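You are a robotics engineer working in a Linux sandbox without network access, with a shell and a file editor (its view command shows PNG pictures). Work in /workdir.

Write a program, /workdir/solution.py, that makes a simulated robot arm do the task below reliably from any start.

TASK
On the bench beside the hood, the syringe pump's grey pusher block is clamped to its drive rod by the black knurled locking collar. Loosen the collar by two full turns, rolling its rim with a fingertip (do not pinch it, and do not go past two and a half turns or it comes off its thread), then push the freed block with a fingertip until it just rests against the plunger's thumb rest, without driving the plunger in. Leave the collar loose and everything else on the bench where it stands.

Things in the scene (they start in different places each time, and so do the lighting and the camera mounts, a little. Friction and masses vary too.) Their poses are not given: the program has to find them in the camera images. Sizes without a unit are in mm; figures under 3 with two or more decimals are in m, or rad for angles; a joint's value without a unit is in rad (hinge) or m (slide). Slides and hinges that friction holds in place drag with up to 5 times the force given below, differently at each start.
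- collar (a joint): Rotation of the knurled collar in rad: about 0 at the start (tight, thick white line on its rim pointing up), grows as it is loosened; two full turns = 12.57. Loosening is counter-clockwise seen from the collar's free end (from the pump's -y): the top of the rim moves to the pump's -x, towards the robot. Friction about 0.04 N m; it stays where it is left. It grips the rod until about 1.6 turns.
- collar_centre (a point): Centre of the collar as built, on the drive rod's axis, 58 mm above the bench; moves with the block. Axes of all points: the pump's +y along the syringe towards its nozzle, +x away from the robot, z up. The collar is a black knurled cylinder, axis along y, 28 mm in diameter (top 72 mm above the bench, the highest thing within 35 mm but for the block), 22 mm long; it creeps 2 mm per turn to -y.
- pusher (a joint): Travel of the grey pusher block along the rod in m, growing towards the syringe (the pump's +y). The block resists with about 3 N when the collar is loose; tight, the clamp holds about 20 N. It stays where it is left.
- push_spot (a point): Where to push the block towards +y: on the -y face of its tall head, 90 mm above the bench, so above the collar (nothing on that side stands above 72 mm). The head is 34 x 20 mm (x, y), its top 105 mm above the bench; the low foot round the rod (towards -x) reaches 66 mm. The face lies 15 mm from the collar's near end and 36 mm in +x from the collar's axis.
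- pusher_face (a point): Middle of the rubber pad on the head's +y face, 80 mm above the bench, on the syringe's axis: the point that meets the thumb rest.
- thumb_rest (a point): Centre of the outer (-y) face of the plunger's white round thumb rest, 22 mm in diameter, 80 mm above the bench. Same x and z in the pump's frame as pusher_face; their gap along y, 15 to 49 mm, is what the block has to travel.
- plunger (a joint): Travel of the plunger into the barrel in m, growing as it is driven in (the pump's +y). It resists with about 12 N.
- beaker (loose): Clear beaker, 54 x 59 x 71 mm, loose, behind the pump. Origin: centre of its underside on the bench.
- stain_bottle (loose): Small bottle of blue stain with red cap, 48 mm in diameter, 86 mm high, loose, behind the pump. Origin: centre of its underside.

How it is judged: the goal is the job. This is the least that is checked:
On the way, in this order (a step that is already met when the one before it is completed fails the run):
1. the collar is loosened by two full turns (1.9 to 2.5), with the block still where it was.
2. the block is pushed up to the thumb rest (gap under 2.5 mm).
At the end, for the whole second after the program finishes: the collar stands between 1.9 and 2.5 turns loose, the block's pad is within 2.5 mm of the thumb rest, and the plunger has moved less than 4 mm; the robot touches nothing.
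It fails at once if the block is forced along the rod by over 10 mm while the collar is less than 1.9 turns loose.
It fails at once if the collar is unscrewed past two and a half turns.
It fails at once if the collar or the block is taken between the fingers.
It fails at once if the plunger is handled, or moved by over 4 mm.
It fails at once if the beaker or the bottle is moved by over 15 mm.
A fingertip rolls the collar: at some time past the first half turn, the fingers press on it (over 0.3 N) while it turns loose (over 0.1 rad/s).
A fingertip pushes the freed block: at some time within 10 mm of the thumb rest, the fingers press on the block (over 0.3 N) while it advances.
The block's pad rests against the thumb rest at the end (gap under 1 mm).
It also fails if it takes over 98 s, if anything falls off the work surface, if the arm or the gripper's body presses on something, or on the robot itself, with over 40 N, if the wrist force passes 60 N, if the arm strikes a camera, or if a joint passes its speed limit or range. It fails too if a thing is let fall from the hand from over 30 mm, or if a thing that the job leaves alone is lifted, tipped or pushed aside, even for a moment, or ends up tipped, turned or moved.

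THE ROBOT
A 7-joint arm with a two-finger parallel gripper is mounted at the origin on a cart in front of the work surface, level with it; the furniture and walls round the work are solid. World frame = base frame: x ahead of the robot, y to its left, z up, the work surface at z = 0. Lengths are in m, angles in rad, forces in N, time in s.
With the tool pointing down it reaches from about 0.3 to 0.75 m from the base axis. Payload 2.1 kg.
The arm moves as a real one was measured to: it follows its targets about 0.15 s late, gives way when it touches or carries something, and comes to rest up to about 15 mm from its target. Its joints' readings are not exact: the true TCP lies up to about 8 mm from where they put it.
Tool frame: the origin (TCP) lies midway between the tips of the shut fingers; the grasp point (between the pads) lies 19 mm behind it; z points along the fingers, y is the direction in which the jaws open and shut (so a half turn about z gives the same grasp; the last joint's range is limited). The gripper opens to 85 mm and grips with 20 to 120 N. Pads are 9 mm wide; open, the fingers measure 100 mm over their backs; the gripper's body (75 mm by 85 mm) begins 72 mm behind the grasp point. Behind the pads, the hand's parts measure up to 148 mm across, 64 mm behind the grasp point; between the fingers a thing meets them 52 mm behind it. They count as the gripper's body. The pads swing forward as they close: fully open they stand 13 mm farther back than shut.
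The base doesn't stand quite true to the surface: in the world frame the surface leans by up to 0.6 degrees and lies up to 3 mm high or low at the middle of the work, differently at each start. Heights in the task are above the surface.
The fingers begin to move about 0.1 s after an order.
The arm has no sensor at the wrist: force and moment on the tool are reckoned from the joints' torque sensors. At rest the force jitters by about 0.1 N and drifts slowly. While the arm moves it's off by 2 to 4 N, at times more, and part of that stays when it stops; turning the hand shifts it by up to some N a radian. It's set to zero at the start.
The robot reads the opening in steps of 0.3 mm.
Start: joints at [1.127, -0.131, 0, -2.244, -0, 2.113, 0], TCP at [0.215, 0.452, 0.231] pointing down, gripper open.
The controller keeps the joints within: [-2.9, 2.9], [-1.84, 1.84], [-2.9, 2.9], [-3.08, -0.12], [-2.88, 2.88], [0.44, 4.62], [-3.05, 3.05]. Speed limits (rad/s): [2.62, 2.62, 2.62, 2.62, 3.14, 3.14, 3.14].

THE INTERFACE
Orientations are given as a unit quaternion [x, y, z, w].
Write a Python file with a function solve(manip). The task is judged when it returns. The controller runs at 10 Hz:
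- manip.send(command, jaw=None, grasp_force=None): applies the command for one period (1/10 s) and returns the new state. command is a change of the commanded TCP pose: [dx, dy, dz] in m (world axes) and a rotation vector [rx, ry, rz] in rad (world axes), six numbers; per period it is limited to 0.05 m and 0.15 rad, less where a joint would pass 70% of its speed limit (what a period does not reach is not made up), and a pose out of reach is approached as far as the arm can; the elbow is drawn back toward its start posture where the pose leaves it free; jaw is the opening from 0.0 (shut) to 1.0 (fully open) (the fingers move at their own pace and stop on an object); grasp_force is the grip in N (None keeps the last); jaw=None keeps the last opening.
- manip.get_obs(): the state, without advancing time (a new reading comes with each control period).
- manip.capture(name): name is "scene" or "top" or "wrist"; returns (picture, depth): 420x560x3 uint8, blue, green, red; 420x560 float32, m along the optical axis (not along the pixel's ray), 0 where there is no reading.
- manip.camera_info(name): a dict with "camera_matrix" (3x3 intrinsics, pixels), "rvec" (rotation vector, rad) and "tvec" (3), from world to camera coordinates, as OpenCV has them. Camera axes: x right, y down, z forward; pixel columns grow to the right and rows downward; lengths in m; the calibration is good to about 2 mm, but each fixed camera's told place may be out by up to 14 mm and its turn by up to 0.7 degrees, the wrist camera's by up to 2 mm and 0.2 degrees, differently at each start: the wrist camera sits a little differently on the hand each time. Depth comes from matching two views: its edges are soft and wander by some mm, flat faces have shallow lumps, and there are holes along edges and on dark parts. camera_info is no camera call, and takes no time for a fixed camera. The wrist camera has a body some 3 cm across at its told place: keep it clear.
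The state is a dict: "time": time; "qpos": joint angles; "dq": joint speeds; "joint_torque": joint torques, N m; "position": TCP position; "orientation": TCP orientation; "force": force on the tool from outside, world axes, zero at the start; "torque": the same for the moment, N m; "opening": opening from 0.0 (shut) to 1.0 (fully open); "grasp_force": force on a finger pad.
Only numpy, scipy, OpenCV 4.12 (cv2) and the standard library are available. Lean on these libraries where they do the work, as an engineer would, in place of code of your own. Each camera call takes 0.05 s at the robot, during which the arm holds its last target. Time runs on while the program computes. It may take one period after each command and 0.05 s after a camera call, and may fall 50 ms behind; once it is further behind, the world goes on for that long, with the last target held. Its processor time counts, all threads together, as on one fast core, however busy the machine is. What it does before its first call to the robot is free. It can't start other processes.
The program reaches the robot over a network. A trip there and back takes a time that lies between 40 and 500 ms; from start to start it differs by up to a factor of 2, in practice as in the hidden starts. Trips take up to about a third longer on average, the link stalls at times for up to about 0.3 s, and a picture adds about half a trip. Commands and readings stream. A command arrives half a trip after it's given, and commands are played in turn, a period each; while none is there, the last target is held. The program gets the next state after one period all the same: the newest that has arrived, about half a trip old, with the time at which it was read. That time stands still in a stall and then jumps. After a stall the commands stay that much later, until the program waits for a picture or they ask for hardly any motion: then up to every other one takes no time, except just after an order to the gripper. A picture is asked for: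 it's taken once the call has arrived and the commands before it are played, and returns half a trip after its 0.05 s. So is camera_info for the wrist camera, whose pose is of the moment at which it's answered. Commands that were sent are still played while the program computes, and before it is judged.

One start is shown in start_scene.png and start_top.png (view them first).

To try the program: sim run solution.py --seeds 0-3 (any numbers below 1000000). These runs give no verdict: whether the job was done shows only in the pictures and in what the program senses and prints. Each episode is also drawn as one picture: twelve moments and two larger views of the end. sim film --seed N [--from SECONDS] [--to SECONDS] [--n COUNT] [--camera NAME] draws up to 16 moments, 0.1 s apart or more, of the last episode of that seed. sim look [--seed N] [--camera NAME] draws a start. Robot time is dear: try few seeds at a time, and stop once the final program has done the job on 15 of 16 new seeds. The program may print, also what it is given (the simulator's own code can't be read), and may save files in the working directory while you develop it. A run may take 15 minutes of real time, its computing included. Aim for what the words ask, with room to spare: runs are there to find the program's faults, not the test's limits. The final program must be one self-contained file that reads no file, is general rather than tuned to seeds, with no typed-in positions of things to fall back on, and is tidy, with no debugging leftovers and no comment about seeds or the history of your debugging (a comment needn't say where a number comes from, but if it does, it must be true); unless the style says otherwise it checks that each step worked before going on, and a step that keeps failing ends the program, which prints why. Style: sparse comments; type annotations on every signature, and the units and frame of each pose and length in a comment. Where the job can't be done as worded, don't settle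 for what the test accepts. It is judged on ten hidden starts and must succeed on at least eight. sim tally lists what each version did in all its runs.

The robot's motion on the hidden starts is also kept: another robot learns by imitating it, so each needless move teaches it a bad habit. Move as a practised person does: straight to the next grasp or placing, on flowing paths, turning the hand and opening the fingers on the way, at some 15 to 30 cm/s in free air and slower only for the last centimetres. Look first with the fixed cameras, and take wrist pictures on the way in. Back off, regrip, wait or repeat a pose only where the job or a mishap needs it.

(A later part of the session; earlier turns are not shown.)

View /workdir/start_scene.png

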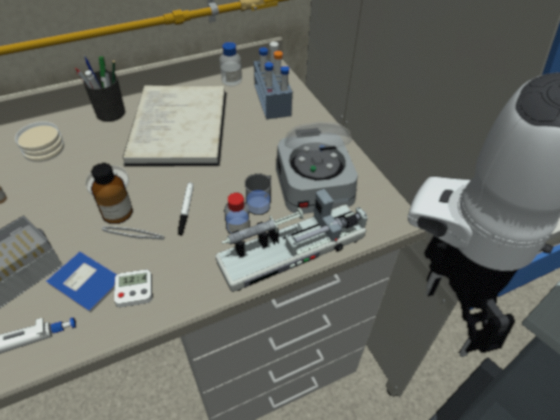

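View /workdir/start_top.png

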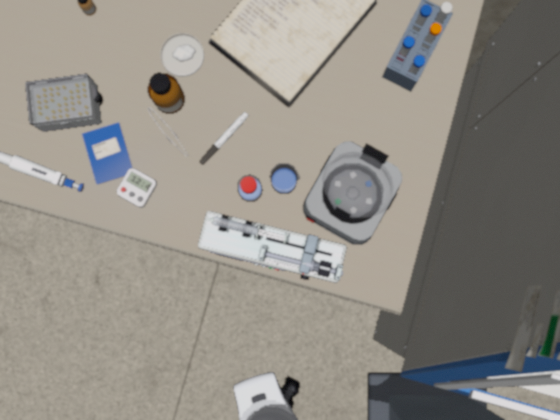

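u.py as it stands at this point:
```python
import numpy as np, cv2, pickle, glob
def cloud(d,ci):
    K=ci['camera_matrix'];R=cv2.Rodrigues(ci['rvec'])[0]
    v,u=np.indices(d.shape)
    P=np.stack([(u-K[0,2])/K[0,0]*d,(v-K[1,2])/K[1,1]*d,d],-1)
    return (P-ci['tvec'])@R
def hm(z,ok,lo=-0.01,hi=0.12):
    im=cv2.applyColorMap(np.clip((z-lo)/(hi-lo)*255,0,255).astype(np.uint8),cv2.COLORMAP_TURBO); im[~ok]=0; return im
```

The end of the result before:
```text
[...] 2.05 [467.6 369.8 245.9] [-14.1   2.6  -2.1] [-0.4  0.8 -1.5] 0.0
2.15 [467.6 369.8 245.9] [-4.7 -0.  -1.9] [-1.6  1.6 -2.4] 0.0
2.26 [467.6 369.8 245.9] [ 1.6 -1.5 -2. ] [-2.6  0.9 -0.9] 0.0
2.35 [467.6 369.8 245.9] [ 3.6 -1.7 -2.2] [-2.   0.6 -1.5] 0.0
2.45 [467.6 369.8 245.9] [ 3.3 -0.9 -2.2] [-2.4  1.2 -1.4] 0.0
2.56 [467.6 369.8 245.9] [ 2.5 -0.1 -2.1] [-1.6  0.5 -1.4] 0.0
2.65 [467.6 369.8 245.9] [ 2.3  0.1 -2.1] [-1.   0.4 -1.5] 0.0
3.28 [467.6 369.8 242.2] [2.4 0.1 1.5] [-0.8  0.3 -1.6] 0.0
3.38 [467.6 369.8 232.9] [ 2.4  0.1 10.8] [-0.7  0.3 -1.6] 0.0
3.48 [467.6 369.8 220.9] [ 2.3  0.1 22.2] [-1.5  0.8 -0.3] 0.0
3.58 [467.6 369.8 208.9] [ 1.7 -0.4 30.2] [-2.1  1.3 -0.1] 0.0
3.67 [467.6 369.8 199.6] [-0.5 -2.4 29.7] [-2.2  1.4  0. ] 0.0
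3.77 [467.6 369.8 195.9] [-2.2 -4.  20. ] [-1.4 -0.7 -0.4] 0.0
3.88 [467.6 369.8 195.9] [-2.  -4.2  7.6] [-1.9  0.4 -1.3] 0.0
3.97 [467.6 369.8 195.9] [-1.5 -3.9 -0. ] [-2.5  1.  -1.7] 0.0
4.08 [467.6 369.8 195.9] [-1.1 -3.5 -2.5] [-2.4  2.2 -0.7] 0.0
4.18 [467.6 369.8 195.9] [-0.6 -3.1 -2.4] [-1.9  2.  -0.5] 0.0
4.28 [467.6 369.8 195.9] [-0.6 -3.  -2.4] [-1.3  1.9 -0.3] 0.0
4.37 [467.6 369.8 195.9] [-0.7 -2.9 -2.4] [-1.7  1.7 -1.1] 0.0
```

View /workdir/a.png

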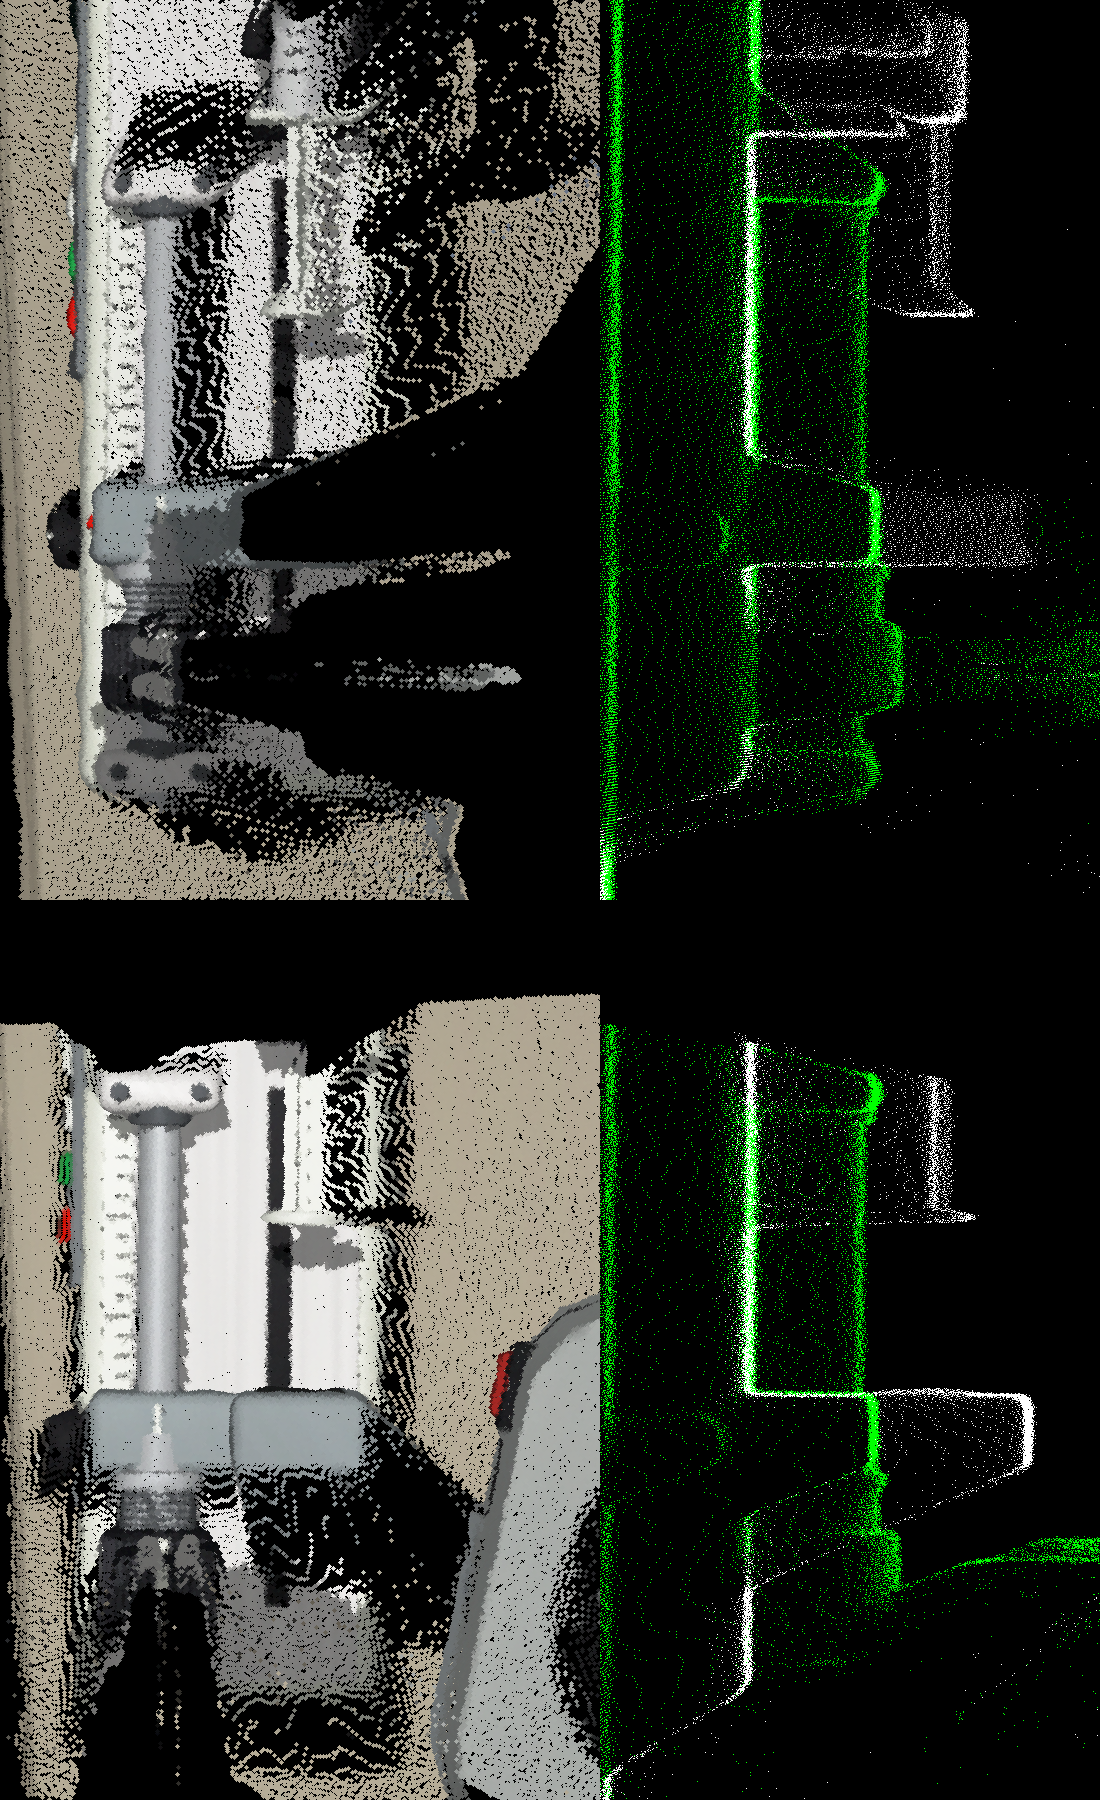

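```bash
cd /workdir; cat >> base.py <<'E'
def fine(im,d,ci,c,a):
    P=cloud(d,ci)[d>0];P=P[np.linalg.norm(P-c,axis=1)<.17]
    def box(c,a,lo,hi):
        L=(P-c)@Ro.from_euler('z',a).as_matrix()*1e3
        return L[((L>lo)&(L<hi)).all(1)]
    R=Ro.from_euler('z',a).as_matrix()
    L=box(c,a,[5,10,25],[62,65,65]);top=np.percentile(L[:,2],85);L=L[abs(L[:,2]-top)<3]
    h=np.percentile(L,[3,97],axis=0).mean(0);h[2]=np.median(L[:,2])
    c=c+R@(h-[36,36,47])/1e3
    for _ in range(2):
        L=box(c,a,[-12,52,-2],[12,105,10]);k=np.polyfit(L[:,1],L[:,0],1)
        c=c+Ro.from_euler('z',a).apply([k[1]/1e3,0,0]);a-=k[0];print(h,k)
    print('face',np.median(box(c,a,[24,38,12],[48,54,40])[:,1]),'deck',np.median(box(c,a,[10,50,-30],[24,100,-12])[:,2]),'foot',np.median(box(c,a,[-12,30,0],[12,42,16])[:,2]),'thumb',np.median(box(c,a,[28,55,30],[44,105,40])[:,1]))
    return c,a
E
cat base.py > p2.py; cat >> p2.py <<'E'
np.set_printoptions(precision=1,suppress=True,linewidth=200)
def solve(manip):
    o=manip.get_obs();S={'p':o['position'].copy(),'R':Ro.from_quat(o['orientation'])};log=[];out=[]
    def go(p,R,n,w=0,lin=False):
        p0=S['p'].copy();rv=(R*S['R'].inv()).as_rotvec();t=np.linspace(0,1,n+1);s=np.diff(t if lin else 3*t*t-2*t**3)
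        for k in list(s)+[0]*w:
            o=manip.send(np.r_[(p-p0)*k,rv*k],jaw=0.,grasp_force=120);S['p']=S['p']+(p-p0)*k;log.append((S['p'].copy(),o))
        S['R']=R
    def snap(): out.append((*manip.capture('wrist'),manip.camera_info('wrist'),manip.get_obs()));return out[-1][:3]
    c,a=coarse(*manip.capture('top'),manip.camera_info('top'))
    H=Ro.from_euler('xz',[np.pi,a-np.pi/2]);R=Ro.from_euler('z',a).as_matrix()
    go(c+R@[0,-.015,.07],H,32,4)
    c,a=fine(*snap(),c,a)
    H=Ro.from_euler('xz',[np.pi,a-np.pi/2]);R=Ro.from_euler('z',a).as_matrix()
    def g(x,z,n,w=0):go(c+R@[x,-3,z]/1e3,H,n,w,True)
    g(7,24,7,4);snap();n0=len(log);f0=log[-1][1]['force']
    for dz,x in ((4,-14),(-2,-20),(-8,-22),(-2,-28)):
        g(7,dz,10,3);g(x,dz,14,3);snap();g(x/2,26,4);g(7,24,4,3);snap()
    for p,o in log[n0:]:print(round(o['time'],1),(p-c)@R*1e3,(o['position']-c)@R*1e3,(o['force']-f0)@R,np.degrees((Ro.from_quat(o['orientation'])*H.inv()).as_rotvec()@R),round(o['opening'],3))
    pickle.dump((c,a,out,log),open("d/p2.pk","wb"))
E
sim run p2.py --seeds 0
cat > v.py <<'E'
from u import *
c,a,out,log=pickle.load(open('d/p2.pk','rb'))
I=[cv2.resize(o[0][190:300,190:310],None,fx=3,fy=3,interpolation=cv2.INTER_CUBIC) for o in out]
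cv2.imwrite('b.png',np.vstack([np.hstack(I[:5]),np.hstack(I[5:])]))
E
python3 v.py
```

View /workdir/b.png

```text
seed 0: ran (26.05 s, 0.22 s of it while the program computed)
  peaks (forces smoothed over 0.04 s; joint_speed as a share of its limit): {'wrist_N': 21.63, 'joint_speed': 0.37}
  printed:
    -0.025740304961800575 -17.0 [0.5 0.5] 0.09789038840553103 [ 0.  -0.1  0.1]
    [34.3 31.7 56.9] [0.  1.4]
    [34.3 31.7 56.9] [ 0. -0.]
    face 46.320981828762015 deck -22.64789748758833 foot 8.064117701984161 thumb 89.20676483501704
    5.8 [ 7. -3. 22.] [  5.5 -10.3  22.6] [ 0.5 -0.6 -0.5] [-1.3 -0.1  1.6] 0.0
    5.9 [ 7. -3. 20.] [  5.5 -10.2  22.6] [ 0.4 -0.4 -0.4] [-1.3 -0.1  1.6] 0.0
    6.0 [ 7. -3. 18.] [  5.4 -10.2  22.5] [ 0.5 -0.8 -0.4] [-1.3 -0.1  1.6] 0.0
    6.1 [ 7. -3. 16.] [  5.2 -10.3  21.6] [ 0.3  0.2 -0.5] [-1.4 -0.   1.5] 0.0
    6.2 [ 7. -3. 14.] [  5.1 -10.4  19.5] [ 0.5  1.  -0.8] [-1.5  0.   1.5] 0.0
    6.3 [ 7. -3. 12.] [  5.3 -10.2  17.4] [ 1.   0.1 -1.5] [-1.5  0.1  1.5] 0.0
    6.3 [ 7. -3. 10.] [ 5.5 -9.9 15.3] [ 0.9  1.4 -0.6] [-1.6  0.1  1.5] 0.0
    6.5 [ 7. -3.  8.] [ 5.7 -9.5 13.4] [ 0.6  0.9 -0.1] [-1.6  0.1  1.5] 0.0
    6.6 [ 7. -3.  6.] [ 5.8 -9.4 12.3] [-0.6 -0.7  5. ] [-1.6  0.2  1.5] 0.0
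    6.7 [ 7. -3.  4.] [ 5.8 -9.4 12.3] [-0.5 -0.5  5.1] [-1.6  0.2  1.5] 0.0
    6.8 [ 7. -3.  4.] [ 5.8 -9.4 12.3] [-0.8 -0.2  5.6] [-1.6  0.2  1.5] 0.0
    6.8 [ 7. -3.  4.] [ 5.8 -9.4 12.1] [-0.8 -0.4  6.9] [-1.6  0.2  1.5] 0.0
    7.0 [ 7. -3.  4.] [ 5.8 -9.4 12.1] [-1.2 -0.4  7.2] [-1.6  0.2  1.5] 0.0
    7.1 [ 5.5 -3.   4. ] [ 5.8 -9.4 12.1] [-1.2 -0.5  7.2] [-1.6  0.3  1.5] 0.0
    7.2 [ 4. -3.  4.] [ 5.7 -9.4 12.1] [-1.2 -0.5  7.6] [-1.5  0.3  1.5] 0.0
    7.3 [ 2.5 -3.   4. ] [ 5.6 -9.3 12. ] [-0.3 -1.1  7.5] [-1.5  0.3  1.5] -0.0
    7.4 [ 1. -3.  4.] [ 5.5 -9.3 12. ] [ 0.6 -1.9  7.9] [-1.5  0.3  1.4] -0.0
    7.5 [-0.5 -3.   4. ] [ 5.3 -9.2 11.9] [ 1.5 -2.6  8.4] [-1.5  0.3  1.4] -0.0
    7.6 [-2. -3.  4.] [ 5.2 -9.2 11.9] [ 2.7 -2.7  9.1] [-1.5  0.3  1.3] -0.0
    7.7 [-3.5 -3.   4. ] [ 5.  -9.1 11.9] [ 3.6 -2.9  9.4] [-1.5  0.3  1.3] -0.0
    7.8 [-5. -3.  4.] [ 4.9 -9.1 11.9] [ 4.8 -2.7  9.1] [-1.5  0.3  1.2] -0.0
    7.9 [-6.5 -3.   4. ] [ 4.7 -9.1 11.9] [ 5.8 -3.   9.4] [-1.5  0.3  1.2] -0.0
    8.0 [-8. -3.  4.] [ 4.3 -9.1 11.9] [ 5.7 -3.5  9.3] [-1.5  0.3  1.2] -0.0
    8.1 [-9.5 -3.   4. ] [ 3.  -9.1 12.1] [ 6.2 -3.3  9.9] [-1.5  0.2  1.2] -0.0
    8.2 [-11.  -3.   4.] [ 0.8 -9.2 12.2] [ 5.5 -3.5  9.8] [-1.5  0.3  1.2] -0.0
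    8.3 [-12.5  -3.    4. ] [-1.6 -9.2 12.3] [ 4.  -4.5 10.4] [-1.5  0.4  1.1] -0.0
    8.4 [-14.  -3.   4.] [-3.5 -9.1 12.4] [ 4.2 -5.4 11.1] [-1.5  0.4  1.1] -0.0
    8.5 [-14.  -3.   4.] [-5.2 -9.1 12.3] [ 3.9 -4.9 11. ] [-1.5  0.4  1.1] 0.0
    8.6 [-14.  -3.   4.] [-6.7 -9.1 12.3] [ 3.6 -3.9 10.9] [-1.5  0.4  1.1] 0.0
    8.7 [-14.  -3.   4.] [-8.2 -9.1 12.2] [ 2.7 -4.7 10. ] [-1.5  0.5  1.1] 0.0
    9.1 [-12.2  -3.    9.5] [-11.7  -9.   11.3] [ 0.1 -5.4  9.8] [-1.6  0.6  1.2] -0.0
    9.2 [-10.5  -3.   15. ] [-12.1  -9.   11.2] [-0.2 -4.7  9.4] [-1.6  0.6  1.2] -0.0
    9.3 [-8.7 -3.  20.5] [-12.1  -8.9  11.7] [-0.8 -4.3  5.7] [-1.6  0.6  1.2] -0.0
    9.4 [-7. -3. 26.] [-11.9  -8.8  12.2] [-0.5 -1.8  1.7] [-1.5  0.6  1.2] -0.0
    9.4 [-3.5 -3.  25.5] [-11.6  -8.2  13.2] [-0.5 -0.6 -0.8] [-1.4  0.5  1.2] -0.0
    9.6 [-0. -3. 25.] [-8.8 -5.5 17.9] [-0.6 -0.3 -0.7] [-1.   0.2  1.1] 0.0
    9.7 [ 3.5 -3.  24.5] [-5.4 -4.  21.8] [-0.5 -1.9  0.7] [-0.6 -0.1  0.9] 0.0
    9.8 [ 7. -3. 24.] [-2.5 -4.9 22.8] [-0.3 -1.2 -0.2] [-0.5 -0.1  0.6] 0.0
    9.9 [ 7. -3. 24.] [-0.1 -6.5 22.8] [ 0.3 -0.1 -0.1] [-0.5 -0.2  0.4] 0.0
    10.0 [ 7. -3. 24.] [ 2.4 -7.6 23.1] [-0.  -2.   0.9] [-0.4 -0.2  0.1] 0.0
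    10.1 [ 7. -3. 24.] [ 4.2 -7.8 23.3] [-0.4 -0.3  0.3] [-0.4 -0.2 -0.1] 0.0
    10.5 [ 7.  -3.  21.4] [ 4.8 -7.4 22.7] [0.1 0.2 0.2] [-0.4 -0.2 -0.1] 0.0
    10.6 [ 7.  -3.  18.8] [ 4.8 -7.4 22.7] [-0.2  0.   0.3] [-0.4 -0.2 -0.1] 0.0
    10.7 [ 7.  -3.  16.2] [ 4.8 -7.5 22.1] [0.6 0.2 0.6] [-0.5 -0.2 -0.1] 0.0
    10.8 [ 7.  -3.  13.6] [ 4.5 -7.9 20.2] [-0.4  0.3  1.3] [-0.6 -0.1 -0.1] 0.0
    10.9 [ 7. -3. 11.] [ 4.1 -8.5 17.4] [-0.6  0.9  1.5] [-0.8  0.1 -0.1] 0.0
    11.0 [ 7.  -3.   8.4] [ 3.7 -9.1 14.5] [ 0.7  0.8 -1. ] [-1.1  0.2 -0.1] 0.0
    11.1 [ 7.  -3.   5.8] [ 3.5 -9.3 12.4] [-0.8 -1.6  6.6] [-1.2  0.3 -0.1] 0.0
    11.2 [ 7.  -3.   3.2] [ 3.6 -9.2 12.5] [-1.7 -2.9  4.1] [-1.2  0.3 -0.1] 0.0
    11.3 [ 7.  -3.   0.6] [ 3.6 -9.2 12.5] [-1.9 -3.1  5. ] [-1.2  0.3 -0.1] 0.0
    11.4 [ 7. -3. -2.] [ 3.6 -9.3 12.3] [-2.5 -3.3  7.3] [-1.2  0.3 -0.1] 0.0
    11.5 [ 7. -3. -2.] [ 3.6 -9.3 12.1] [-2.5 -3.5  9.2] [-1.2  0.3 -0.1] 0.0
    11.6 [ 7. -3. -2.] [ 3.6 -9.4 12. ] [-2.4 -3.5 11.4] [-1.2  0.4 -0.1] 0.0
    11.7 [ 7. -3. -2.] [ 3.6 -9.4 12. ] [-2.5 -3.4 11.6] [-1.2  0.4 -0.1] 0.0
    11.8 [ 5.1 -3.  -2. ] [ 3.6 -9.4 12. ] [-2.2 -3.4 11.5] [-1.2  0.4 -0.1] 0.0
    11.9 [ 3.1 -3.  -2. ] [ 3.6 -9.4 12. ] [-2.3 -3.5 11.5] [-1.2  0.4 -0.1] 0.0
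    12.0 [ 1.2 -3.  -2. ] [ 3.4 -9.3 11.9] [-0.9 -4.1 12.1] [-1.2  0.4 -0.1] 0.0
    12.1 [-0.7 -3.  -2. ] [ 3.2 -9.2 11.9] [-0.1 -4.7 12.7] [-1.2  0.4 -0.1] -0.0
    12.2 [-2.6 -3.  -2. ] [ 3.1 -9.2 11.8] [ 0.8 -5.1 13. ] [-1.2  0.4 -0. ] -0.0
    12.3 [-4.6 -3.  -2. ] [ 2.9 -9.1 11.8] [ 1.5 -5.6 13.8] [-1.3  0.4 -0. ] -0.0
    12.4 [-6.5 -3.  -2. ] [ 2.8 -9.1 11.8] [ 2.  -5.5 14.5] [-1.3  0.3  0. ] -0.0
    12.5 [-8.4 -3.  -2. ] [ 2.6 -9.1 11.8] [ 4.  -5.1 14.2] [-1.3  0.3  0.2] -0.0
    12.6 [-10.4  -3.   -2. ] [ 2.5 -9.1 11.8] [ 5.  -4.7 14.1] [-1.3  0.1  0.3] -0.0
    12.7 [-12.3  -3.   -2. ] [ 1.6 -9.1 11.8] [ 4.8 -5.3 14.1] [-1.3  0.1  0.4] -0.0
    12.8 [-14.2  -3.   -2. ] [-0.3 -9.1 12. ] [ 5.6 -3.7 14.7] [-1.3  0.1  0.6] -0.0
    12.9 [-16.1  -3.   -2. ] [-2.3 -9.1 12. ] [ 5.1 -4.5 15.2] [-1.3  0.1  0.7] -0.0
    13.0 [-18.1  -3.   -2. ] [-4.5 -9.  12. ] [ 5.8 -5.7 15.2] [-1.3  0.2  0.9] -0.0
    13.1 [-20.  -3.  -2.] [-6.9 -9.  12. ] [ 5.3 -4.3 15.9] [-1.3  0.2  1. ] 0.0
    13.2 [-20.  -3.  -2.] [-9.7 -9.  11.6] [ 2.6 -4.2 14.7] [-1.3  0.3  1.1] 0.0
    13.3 [-20.  -3.  -2.] [-14.2  -8.7  10.1] [ 0.2 -5.5 11.8] [-1.4  0.4  1.2] -0.0
    13.4 [-20.  -3.  -2.] [-19.5  -8.9   6.7] [-1.1 -1.3  4.8] [-1.7  0.6  1.3] -0.0
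    13.8 [-17.5  -3.    5. ] [-22.3  -8.4   0.9] [-2.4  0.2  3.2] [-1.5  0.5  1.4] -0.0
    13.9 [-15.  -3.  12.] [-22.3  -8.4   0.9] [-2.4  0.6  3.3] [-1.5  0.5  1.4] -0.0
    14.0 [-12.5  -3.   19. ] [-22.1  -8.1   1.3] [-3.6 -0.7  1.7] [-1.5  0.5  1.4] -0.0
    14.1 [-10.  -3.  26.] [-21.8  -7.9   2. ] [-4.8 -0.9 -2.5] [-1.4  0.5  1.4] -0.0
    14.2 [-5.7 -3.  25.5] [-20.5  -6.7   4.8] [-5.4 -2.8 -2. ] [-1.2  0.3  1.4] -0.0
    14.3 [-1.5 -3.  25. ] [-15.3  -2.9  12.9] [-0.7  0.6 -1.5] [-0.4 -0.2  1.2] -0.0
    14.4 [ 2.7 -3.  24.5] [-6.9 -0.2 22.1] [ 0.5 -0.5  0.6] [ 0.4 -0.8  0.6] 0.0
    14.5 [ 7. -3. 24.] [-1.7 -1.5 24.6] [0.9 0.1 0.1] [ 0.5 -0.9  0.1] 0.0
    14.6 [ 7. -3. 24.] [ 0.9 -3.5 23.9] [-0.4 -0.6 -1.5] [ 0.4 -0.9 -0.2] 0.0
    14.7 [ 7. -3. 24.] [ 3.5 -4.4 22.9] [-0.1  0.7 -2. ] [ 0.4 -0.9 -0.4] 0.0
    14.8 [ 7. -3. 24.] [ 6.1 -4.2 22.2] [ 0.4  0.2 -1.2] [ 0.4 -0.9 -0.6] 0.0
    15.2 [ 7.  -3.  20.8] [ 7.  -3.3 21.9] [ 0.  -0.4 -0.5] [ 0.4 -0.9 -0.6] 0.0
    15.3 [ 7.  -3.  17.6] [ 7.  -3.3 21.9] [ 0.2 -0.4 -0.5] [ 0.4 -0.9 -0.6] 0.0
    15.4 [ 7.  -3.  14.4] [ 6.9 -3.4 21.3] [-0.3 -0.5 -0.7] [ 0.3 -0.9 -0.6] 0.0
    15.5 [ 7.  -3.  11.2] [ 6.6 -3.9 19.1] [-0.8 -0.7 -0.2] [ 0.2 -0.8 -0.6] 0.0
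    15.6 [ 7. -3.  8.] [ 6.1 -4.6 15.5] [ 0.9 -0.5 -0.5] [-0.1 -0.6 -0.6] 0.0
    15.7 [ 7.  -3.   4.8] [ 5.7 -5.3 12.2] [1.4 1.2 9.2] [-0.4 -0.4 -0.6] -0.0
    15.8 [ 7.  -3.   1.6] [ 5.9 -5.  12.4] [-0.1 -1.2  5.6] [-0.4 -0.4 -0.6] 0.0
    15.9 [ 7.  -3.  -1.6] [ 5.8 -5.  12.3] [-0.4 -1.2  7.2] [-0.4 -0.4 -0.6] 0.0
    16.0 [ 7.  -3.  -4.8] [ 5.8 -5.1 12.1] [-0.6 -0.9 10.1] [-0.4 -0.4 -0.6] 0.0
    16.1 [ 7. -3. -8.] [ 5.8 -5.1 11.9] [-0.2 -0.9 12.3] [-0.4 -0.4 -0.6] 0.0
    16.2 [ 7. -3. -8.] [ 5.8 -5.3 11.7] [ 0.4 -0.6 14.3] [-0.4 -0.4 -0.6] -0.0
    16.3 [ 7. -3. -8.] [ 6.  -5.4 11.4] [ 0.7  0.2 16.9] [-0.4 -0.4 -0.7] -0.0
    16.4 [ 7. -3. -8.] [ 6.  -5.5 11.4] [ 0.4  0.3 16.7] [-0.4 -0.4 -0.7] -0.0
    16.5 [ 4.9 -3.  -8. ] [ 6.  -5.5 11.4] [ 0.6  0.6 16.6] [-0.4 -0.4 -0.7] -0.0
    16.6 [ 2.9 -3.  -8. ] [ 6.  -5.5 11.4] [ 0.6  0.5 16.8] [-0.4 -0.4 -0.7] -0.0
    16.7 [ 0.8 -3.  -8. ] [ 6.  -5.5 11.4] [ 0.5  0.6 16.6] [-0.4 -0.4 -0.7] -0.0
    16.8 [-1.3 -3.  -8. ] [ 6.  -5.4 11.4] [ 0.7  0.3 16.3] [-0.4 -0.4 -0.7] -0.0
    16.9 [-3.4 -3.  -8. ] [ 5.8 -5.3 11.4] [ 2.1 -0.5 17.1] [-0.4 -0.4 -0.6] -0.0
    17.0 [-5.4 -3.  -8. ] [ 5.6 -5.3 11.4] [ 3.1 -1.7 17.7] [-0.4 -0.3 -0.6] -0.0
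    17.1 [-7.5 -3.  -8. ] [ 5.5 -5.2 11.3] [ 4.1 -1.8 18.7] [-0.4 -0.3 -0.6] -0.0
    17.2 [-9.6 -3.  -8. ] [ 5.3 -5.2 11.3] [ 5.  -2.7 19.2] [-0.4 -0.3 -0.6] -0.0
    17.3 [-11.6  -3.   -8. ] [ 5.2 -5.2 11.3] [ 6.2 -2.7 18.7] [-0.5 -0.4 -0.5] -0.0
    17.4 [-13.7  -3.   -8. ] [ 5.  -5.1 11.3] [ 7.2 -3.5 18.7] [-0.5 -0.5 -0.4] -0.0
    17.5 [-15.8  -3.   -8. ] [ 4.8 -5.1 11.3] [ 7.9 -5.  18.3] [-0.4 -0.6 -0.3] -0.0
    17.6 [-17.9  -3.   -8. ] [ 3.3 -5.1 11.6] [ 5.9 -4.9 16.9] [-0.4 -0.6 -0.1] -0.0
    17.7 [-19.9  -3.   -8. ] [-0.2 -5.1 11.8] [ 4.1 -4.2 19.2] [-0.5 -0.6  0.2] -0.0
    17.8 [-22.  -3.  -8.] [-4.2 -5.1 11.8] [ 2.7 -2.8 19.6] [-0.5 -0.5  0.5] -0.0
    17.9 [-22.  -3.  -8.] [-7.7 -5.2 11.7] [ 3.1 -2.  17.3] [-0.6 -0.5  0.7] 0.0
    18.0 [-22.  -3.  -8.] [-11.7  -5.2  10.9] [ 0.2 -2.5 19.1] [-0.7 -0.3  1. ] -0.0
    18.1 [-22.  -3.  -8.] [-18.7  -5.4   7.4] [-1.   0.3  8.4] [-1.1 -0.   1.3] -0.0
    18.5 [-19.2  -3.    0.5] [-23.8  -7.6 -10.8] [ 1.4 -1.3  0.8] [-1.5  0.3  1.5] 0.0
    18.6 [-16.5  -3.    9. ] [-23.7  -7.6 -10.8] [ 1.1 -1.5  0.6] [-1.5  0.3  1.5] 0.0
    18.7 [-13.7  -3.   17.5] [-22.8  -6.7  -9.3] [-4.3 -4.5 -3.4] [-1.4  0.2  1.4] -0.0
    18.9 [-11.  -3.  26.] [-22.5  -6.7  -6.6] [-4.3 -3.8 -5.3] [-1.2  0.2  1.4] -0.0
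    18.9 [-6.5 -3.  25.5] [-22.2  -6.6  -0.6] [-4.1 -3.  -6. ] [-1.2  0.2  1.2] -0.0
    19.0 [-2. -3. 25.] [-17.4  -3.5  10.9] [ 1.1 -0.4 -1.1] [-0.5 -0.2  1. ] -0.0
    19.1 [ 2.5 -3.  24.5] [-7.2 -0.3 23.7] [0.7 0.6 0.3] [ 0.4 -0.9  0.3] 0.0
    19.2 [ 7. -3. 24.] [-1.9 -1.9 26.1] [-0.8  1.6  0.2] [ 0.5 -1.  -0.2] 0.0
    19.3 [ 7. -3. 24.] [ 0.9 -4.2 24.6] [-1.3 -0.3 -1.7] [ 0.4 -1.  -0.5] 0.0
    19.4 [ 7. -3. 24.] [ 3.6 -5.  22.7] [-0.1  0.3 -1.1] [ 0.3 -0.9 -0.6] 0.0
    19.5 [ 7. -3. 24.] [ 6.  -4.6 22. ] [ 1.2  1.5 -0.2] [ 0.3 -0.9 -0.7] 0.0
    19.9 [ 7.  -3.  21.4] [ 7.2 -3.5 21.9] [0.5 1.8 0.7] [ 0.3 -1.  -0.7] 0.0
    20.1 [ 7.  -3.  18.8] [ 7.2 -3.5 21.9] [0.4 1.8 0.8] [ 0.3 -1.  -0.7] 0.0
    20.1 [ 7.  -3.  16.2] [ 7.1 -3.6 21.4] [0.3 2.  0.9] [ 0.3 -0.9 -0.7] 0.0
    20.2 [ 7.  -3.  13.6] [ 6.8 -4.  19.5] [ 0.3  0.8 -0.2] [ 0.1 -0.8 -0.7] 0.0
    20.3 [ 7. -3. 11.] [ 6.4 -4.6 16.7] [ 0.6 -0.3  0.2] [-0.1 -0.7 -0.7] 0.0
    20.4 [ 7.  -3.   8.4] [ 6.  -5.3 13.5] [ 1.6  0.2 -0.9] [-0.4 -0.5 -0.7] 0.0
    20.5 [ 7.  -3.   5.8] [ 6.  -5.3 12.6] [ 1.4 -1.5  3.8] [-0.4 -0.5 -0.7] 0.0
    20.6 [ 7.  -3.   3.2] [ 6.  -5.3 12.5] [ 1.3 -1.6  4.2] [-0.4 -0.5 -0.7] 0.0
    20.7 [ 7.  -3.   0.6] [ 6.  -5.3 12.4] [ 1.  -1.5  6.5] [-0.4 -0.4 -0.7] 0.0
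    20.8 [ 7. -3. -2.] [ 5.9 -5.3 12.2] [ 1.  -1.9  8.6] [-0.5 -0.4 -0.7] 0.0
    20.9 [ 7. -3. -2.] [ 5.9 -5.4 12. ] [ 0.5 -1.8 10.7] [-0.5 -0.4 -0.7] 0.0
    21.0 [ 7. -3. -2.] [ 5.9 -5.4 11.9] [ 0.6 -2.2 12.6] [-0.5 -0.4 -0.7] 0.0
    21.1 [ 7. -3. -2.] [ 5.9 -5.4 11.9] [ 0.5 -1.9 12.6] [-0.5 -0.4 -0.7] -0.0
    21.2 [ 4.5 -3.  -2. ] [ 5.9 -5.4 11.9] [ 0.5 -2.  12.7] [-0.5 -0.4 -0.7] -0.0
    21.3 [ 2. -3. -2.] [ 5.9 -5.4 11.9] [ 0.7 -1.8 12.6] [-0.5 -0.4 -0.7] -0.0
    21.4 [-0.5 -3.  -2. ] [ 5.9 -5.5 11.8] [ 0.6 -1.5 12.9] [-0.5 -0.4 -0.7] -0.0
    21.5 [-3. -3. -2.] [ 5.7 -5.4 11.8] [ 1.7 -2.2 13.4] [-0.5 -0.4 -0.6] -0.0
    21.6 [-5.5 -3.  -2. ] [ 5.5 -5.3 11.7] [ 2.9 -2.7 13.7] [-0.5 -0.4 -0.6] -0.0
    21.7 [-8. -3. -2.] [ 5.3 -5.3 11.7] [ 4.1 -3.3 14.6] [-0.5 -0.4 -0.6] -0.0
    21.8 [-10.5  -3.   -2. ] [ 5.  -5.3 11.7] [ 6.1 -2.5 14. ] [-0.5 -0.4 -0.6] -0.0
    21.9 [-13.  -3.  -2.] [ 4.7 -5.3 11.7] [ 7.1 -2.6 14.1] [-0.5 -0.4 -0.5] -0.0
    22.0 [-15.5  -3.   -2. ] [ 3.7 -5.3 11.8] [ 6.4 -3.  15. ] [-0.5 -0.4 -0.4] -0.0
    22.1 [-18.  -3.  -2.] [ 0.8 -5.3 12. ] [ 5.6 -3.7 14.5] [-0.6 -0.4 -0.2] -0.0
    22.2 [-20.5  -3.   -2. ] [-3.1 -5.4 12.1] [ 3.5 -2.5 14.4] [-0.6 -0.3  0.1] -0.0
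    22.3 [-23.  -3.  -2.] [-6.8 -5.3 12.1] [ 4.4 -2.7 13.9] [-0.7 -0.2  0.4] 0.0
    22.4 [-25.5  -3.   -2. ] [-10.4  -5.4  11.6] [ 2.5 -2.2 14.1] [-0.8 -0.2  0.7] 0.0
    22.5 [-28.  -3.  -2.] [-16.   -5.4   9.7] [ 0.7 -1.4  9.2] [-1.   0.   1.1] -0.0
    22.6 [-28.  -3.  -2.] [-23.4  -6.6   3.3] [ 0.5 -0.2 -1.1] [-1.4  0.4  1.3] 0.0
    22.7 [-28.  -3.  -2.] [-27.6  -8.   -2.6] [ 0.9  0.5 -2.1] [-1.6  0.5  1.4] 0.0
    22.8 [-28.  -3.  -2.] [-28.7  -8.2  -4.2] [ 0.7  1.9 -0.1] [-1.6  0.5  1.4] 0.0
    23.2 [-24.5  -3.    5. ] [-28.3  -7.5  -4. ] [0.5 1.2 0.1] [-1.5  0.4  1.4] 0.0
    23.4 [-21.  -3.  12.] [-28.2  -7.5  -4. ] [ 0.6  1.2 -0.1] [-1.5  0.4  1.4] 0.0
    23.4 [-17.5  -3.   19. ] [-27.9  -7.1  -3.3] [-0.2  1.  -0.7] [-1.4  0.4  1.4] 0.0
    23.6 [-14.  -3.  26.] [-24.2  -4.5   1.8] [ 0.8  0.3 -0.7] [-0.9  0.   1.3] 0.0
    23.7 [-8.7 -3.  25.5] [-17.9  -1.3  10.3] [ 0.  -1.1 -0.5] [-0.1 -0.5  0.9] 0.0
    23.8 [-3.5 -3.  25. ] [-13.3  -0.1  17.4] [-0.5  0.5 -1.3] [ 0.3 -0.9  0.6] 0.0
    23.8 [ 1.7 -3.  24.5] [-10.9  -0.1  21. ] [ 0.2  0.8 -0.4] [ 0.4 -0.9  0.4] 0.0
    23.9 [ 7. -3. 24.] [-5.4 -2.  23.9] [-0.6  1.4 -1.8] [ 0.5 -1.  -0.1] 0.0
    24.1 [ 7. -3. 24.] [-1.3 -3.9 23.7] [ 0.7  0.7 -2.9] [ 0.4 -1.1 -0.5] 0.0
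    24.1 [ 7. -3. 24.] [-1.  -4.1 23.7] [ 0.5  0.  -2.9] [ 0.4 -1.1 -0.5] 0.0
    24.1 [ 7. -3. 24.] [-1.  -4.1 23.7] [ 0.5  0.  -2.9] [ 0.4 -1.1 -0.5] 0.0
seed 0 drawn, picture: /workdir/pics/film_8_0.png
1 run
```

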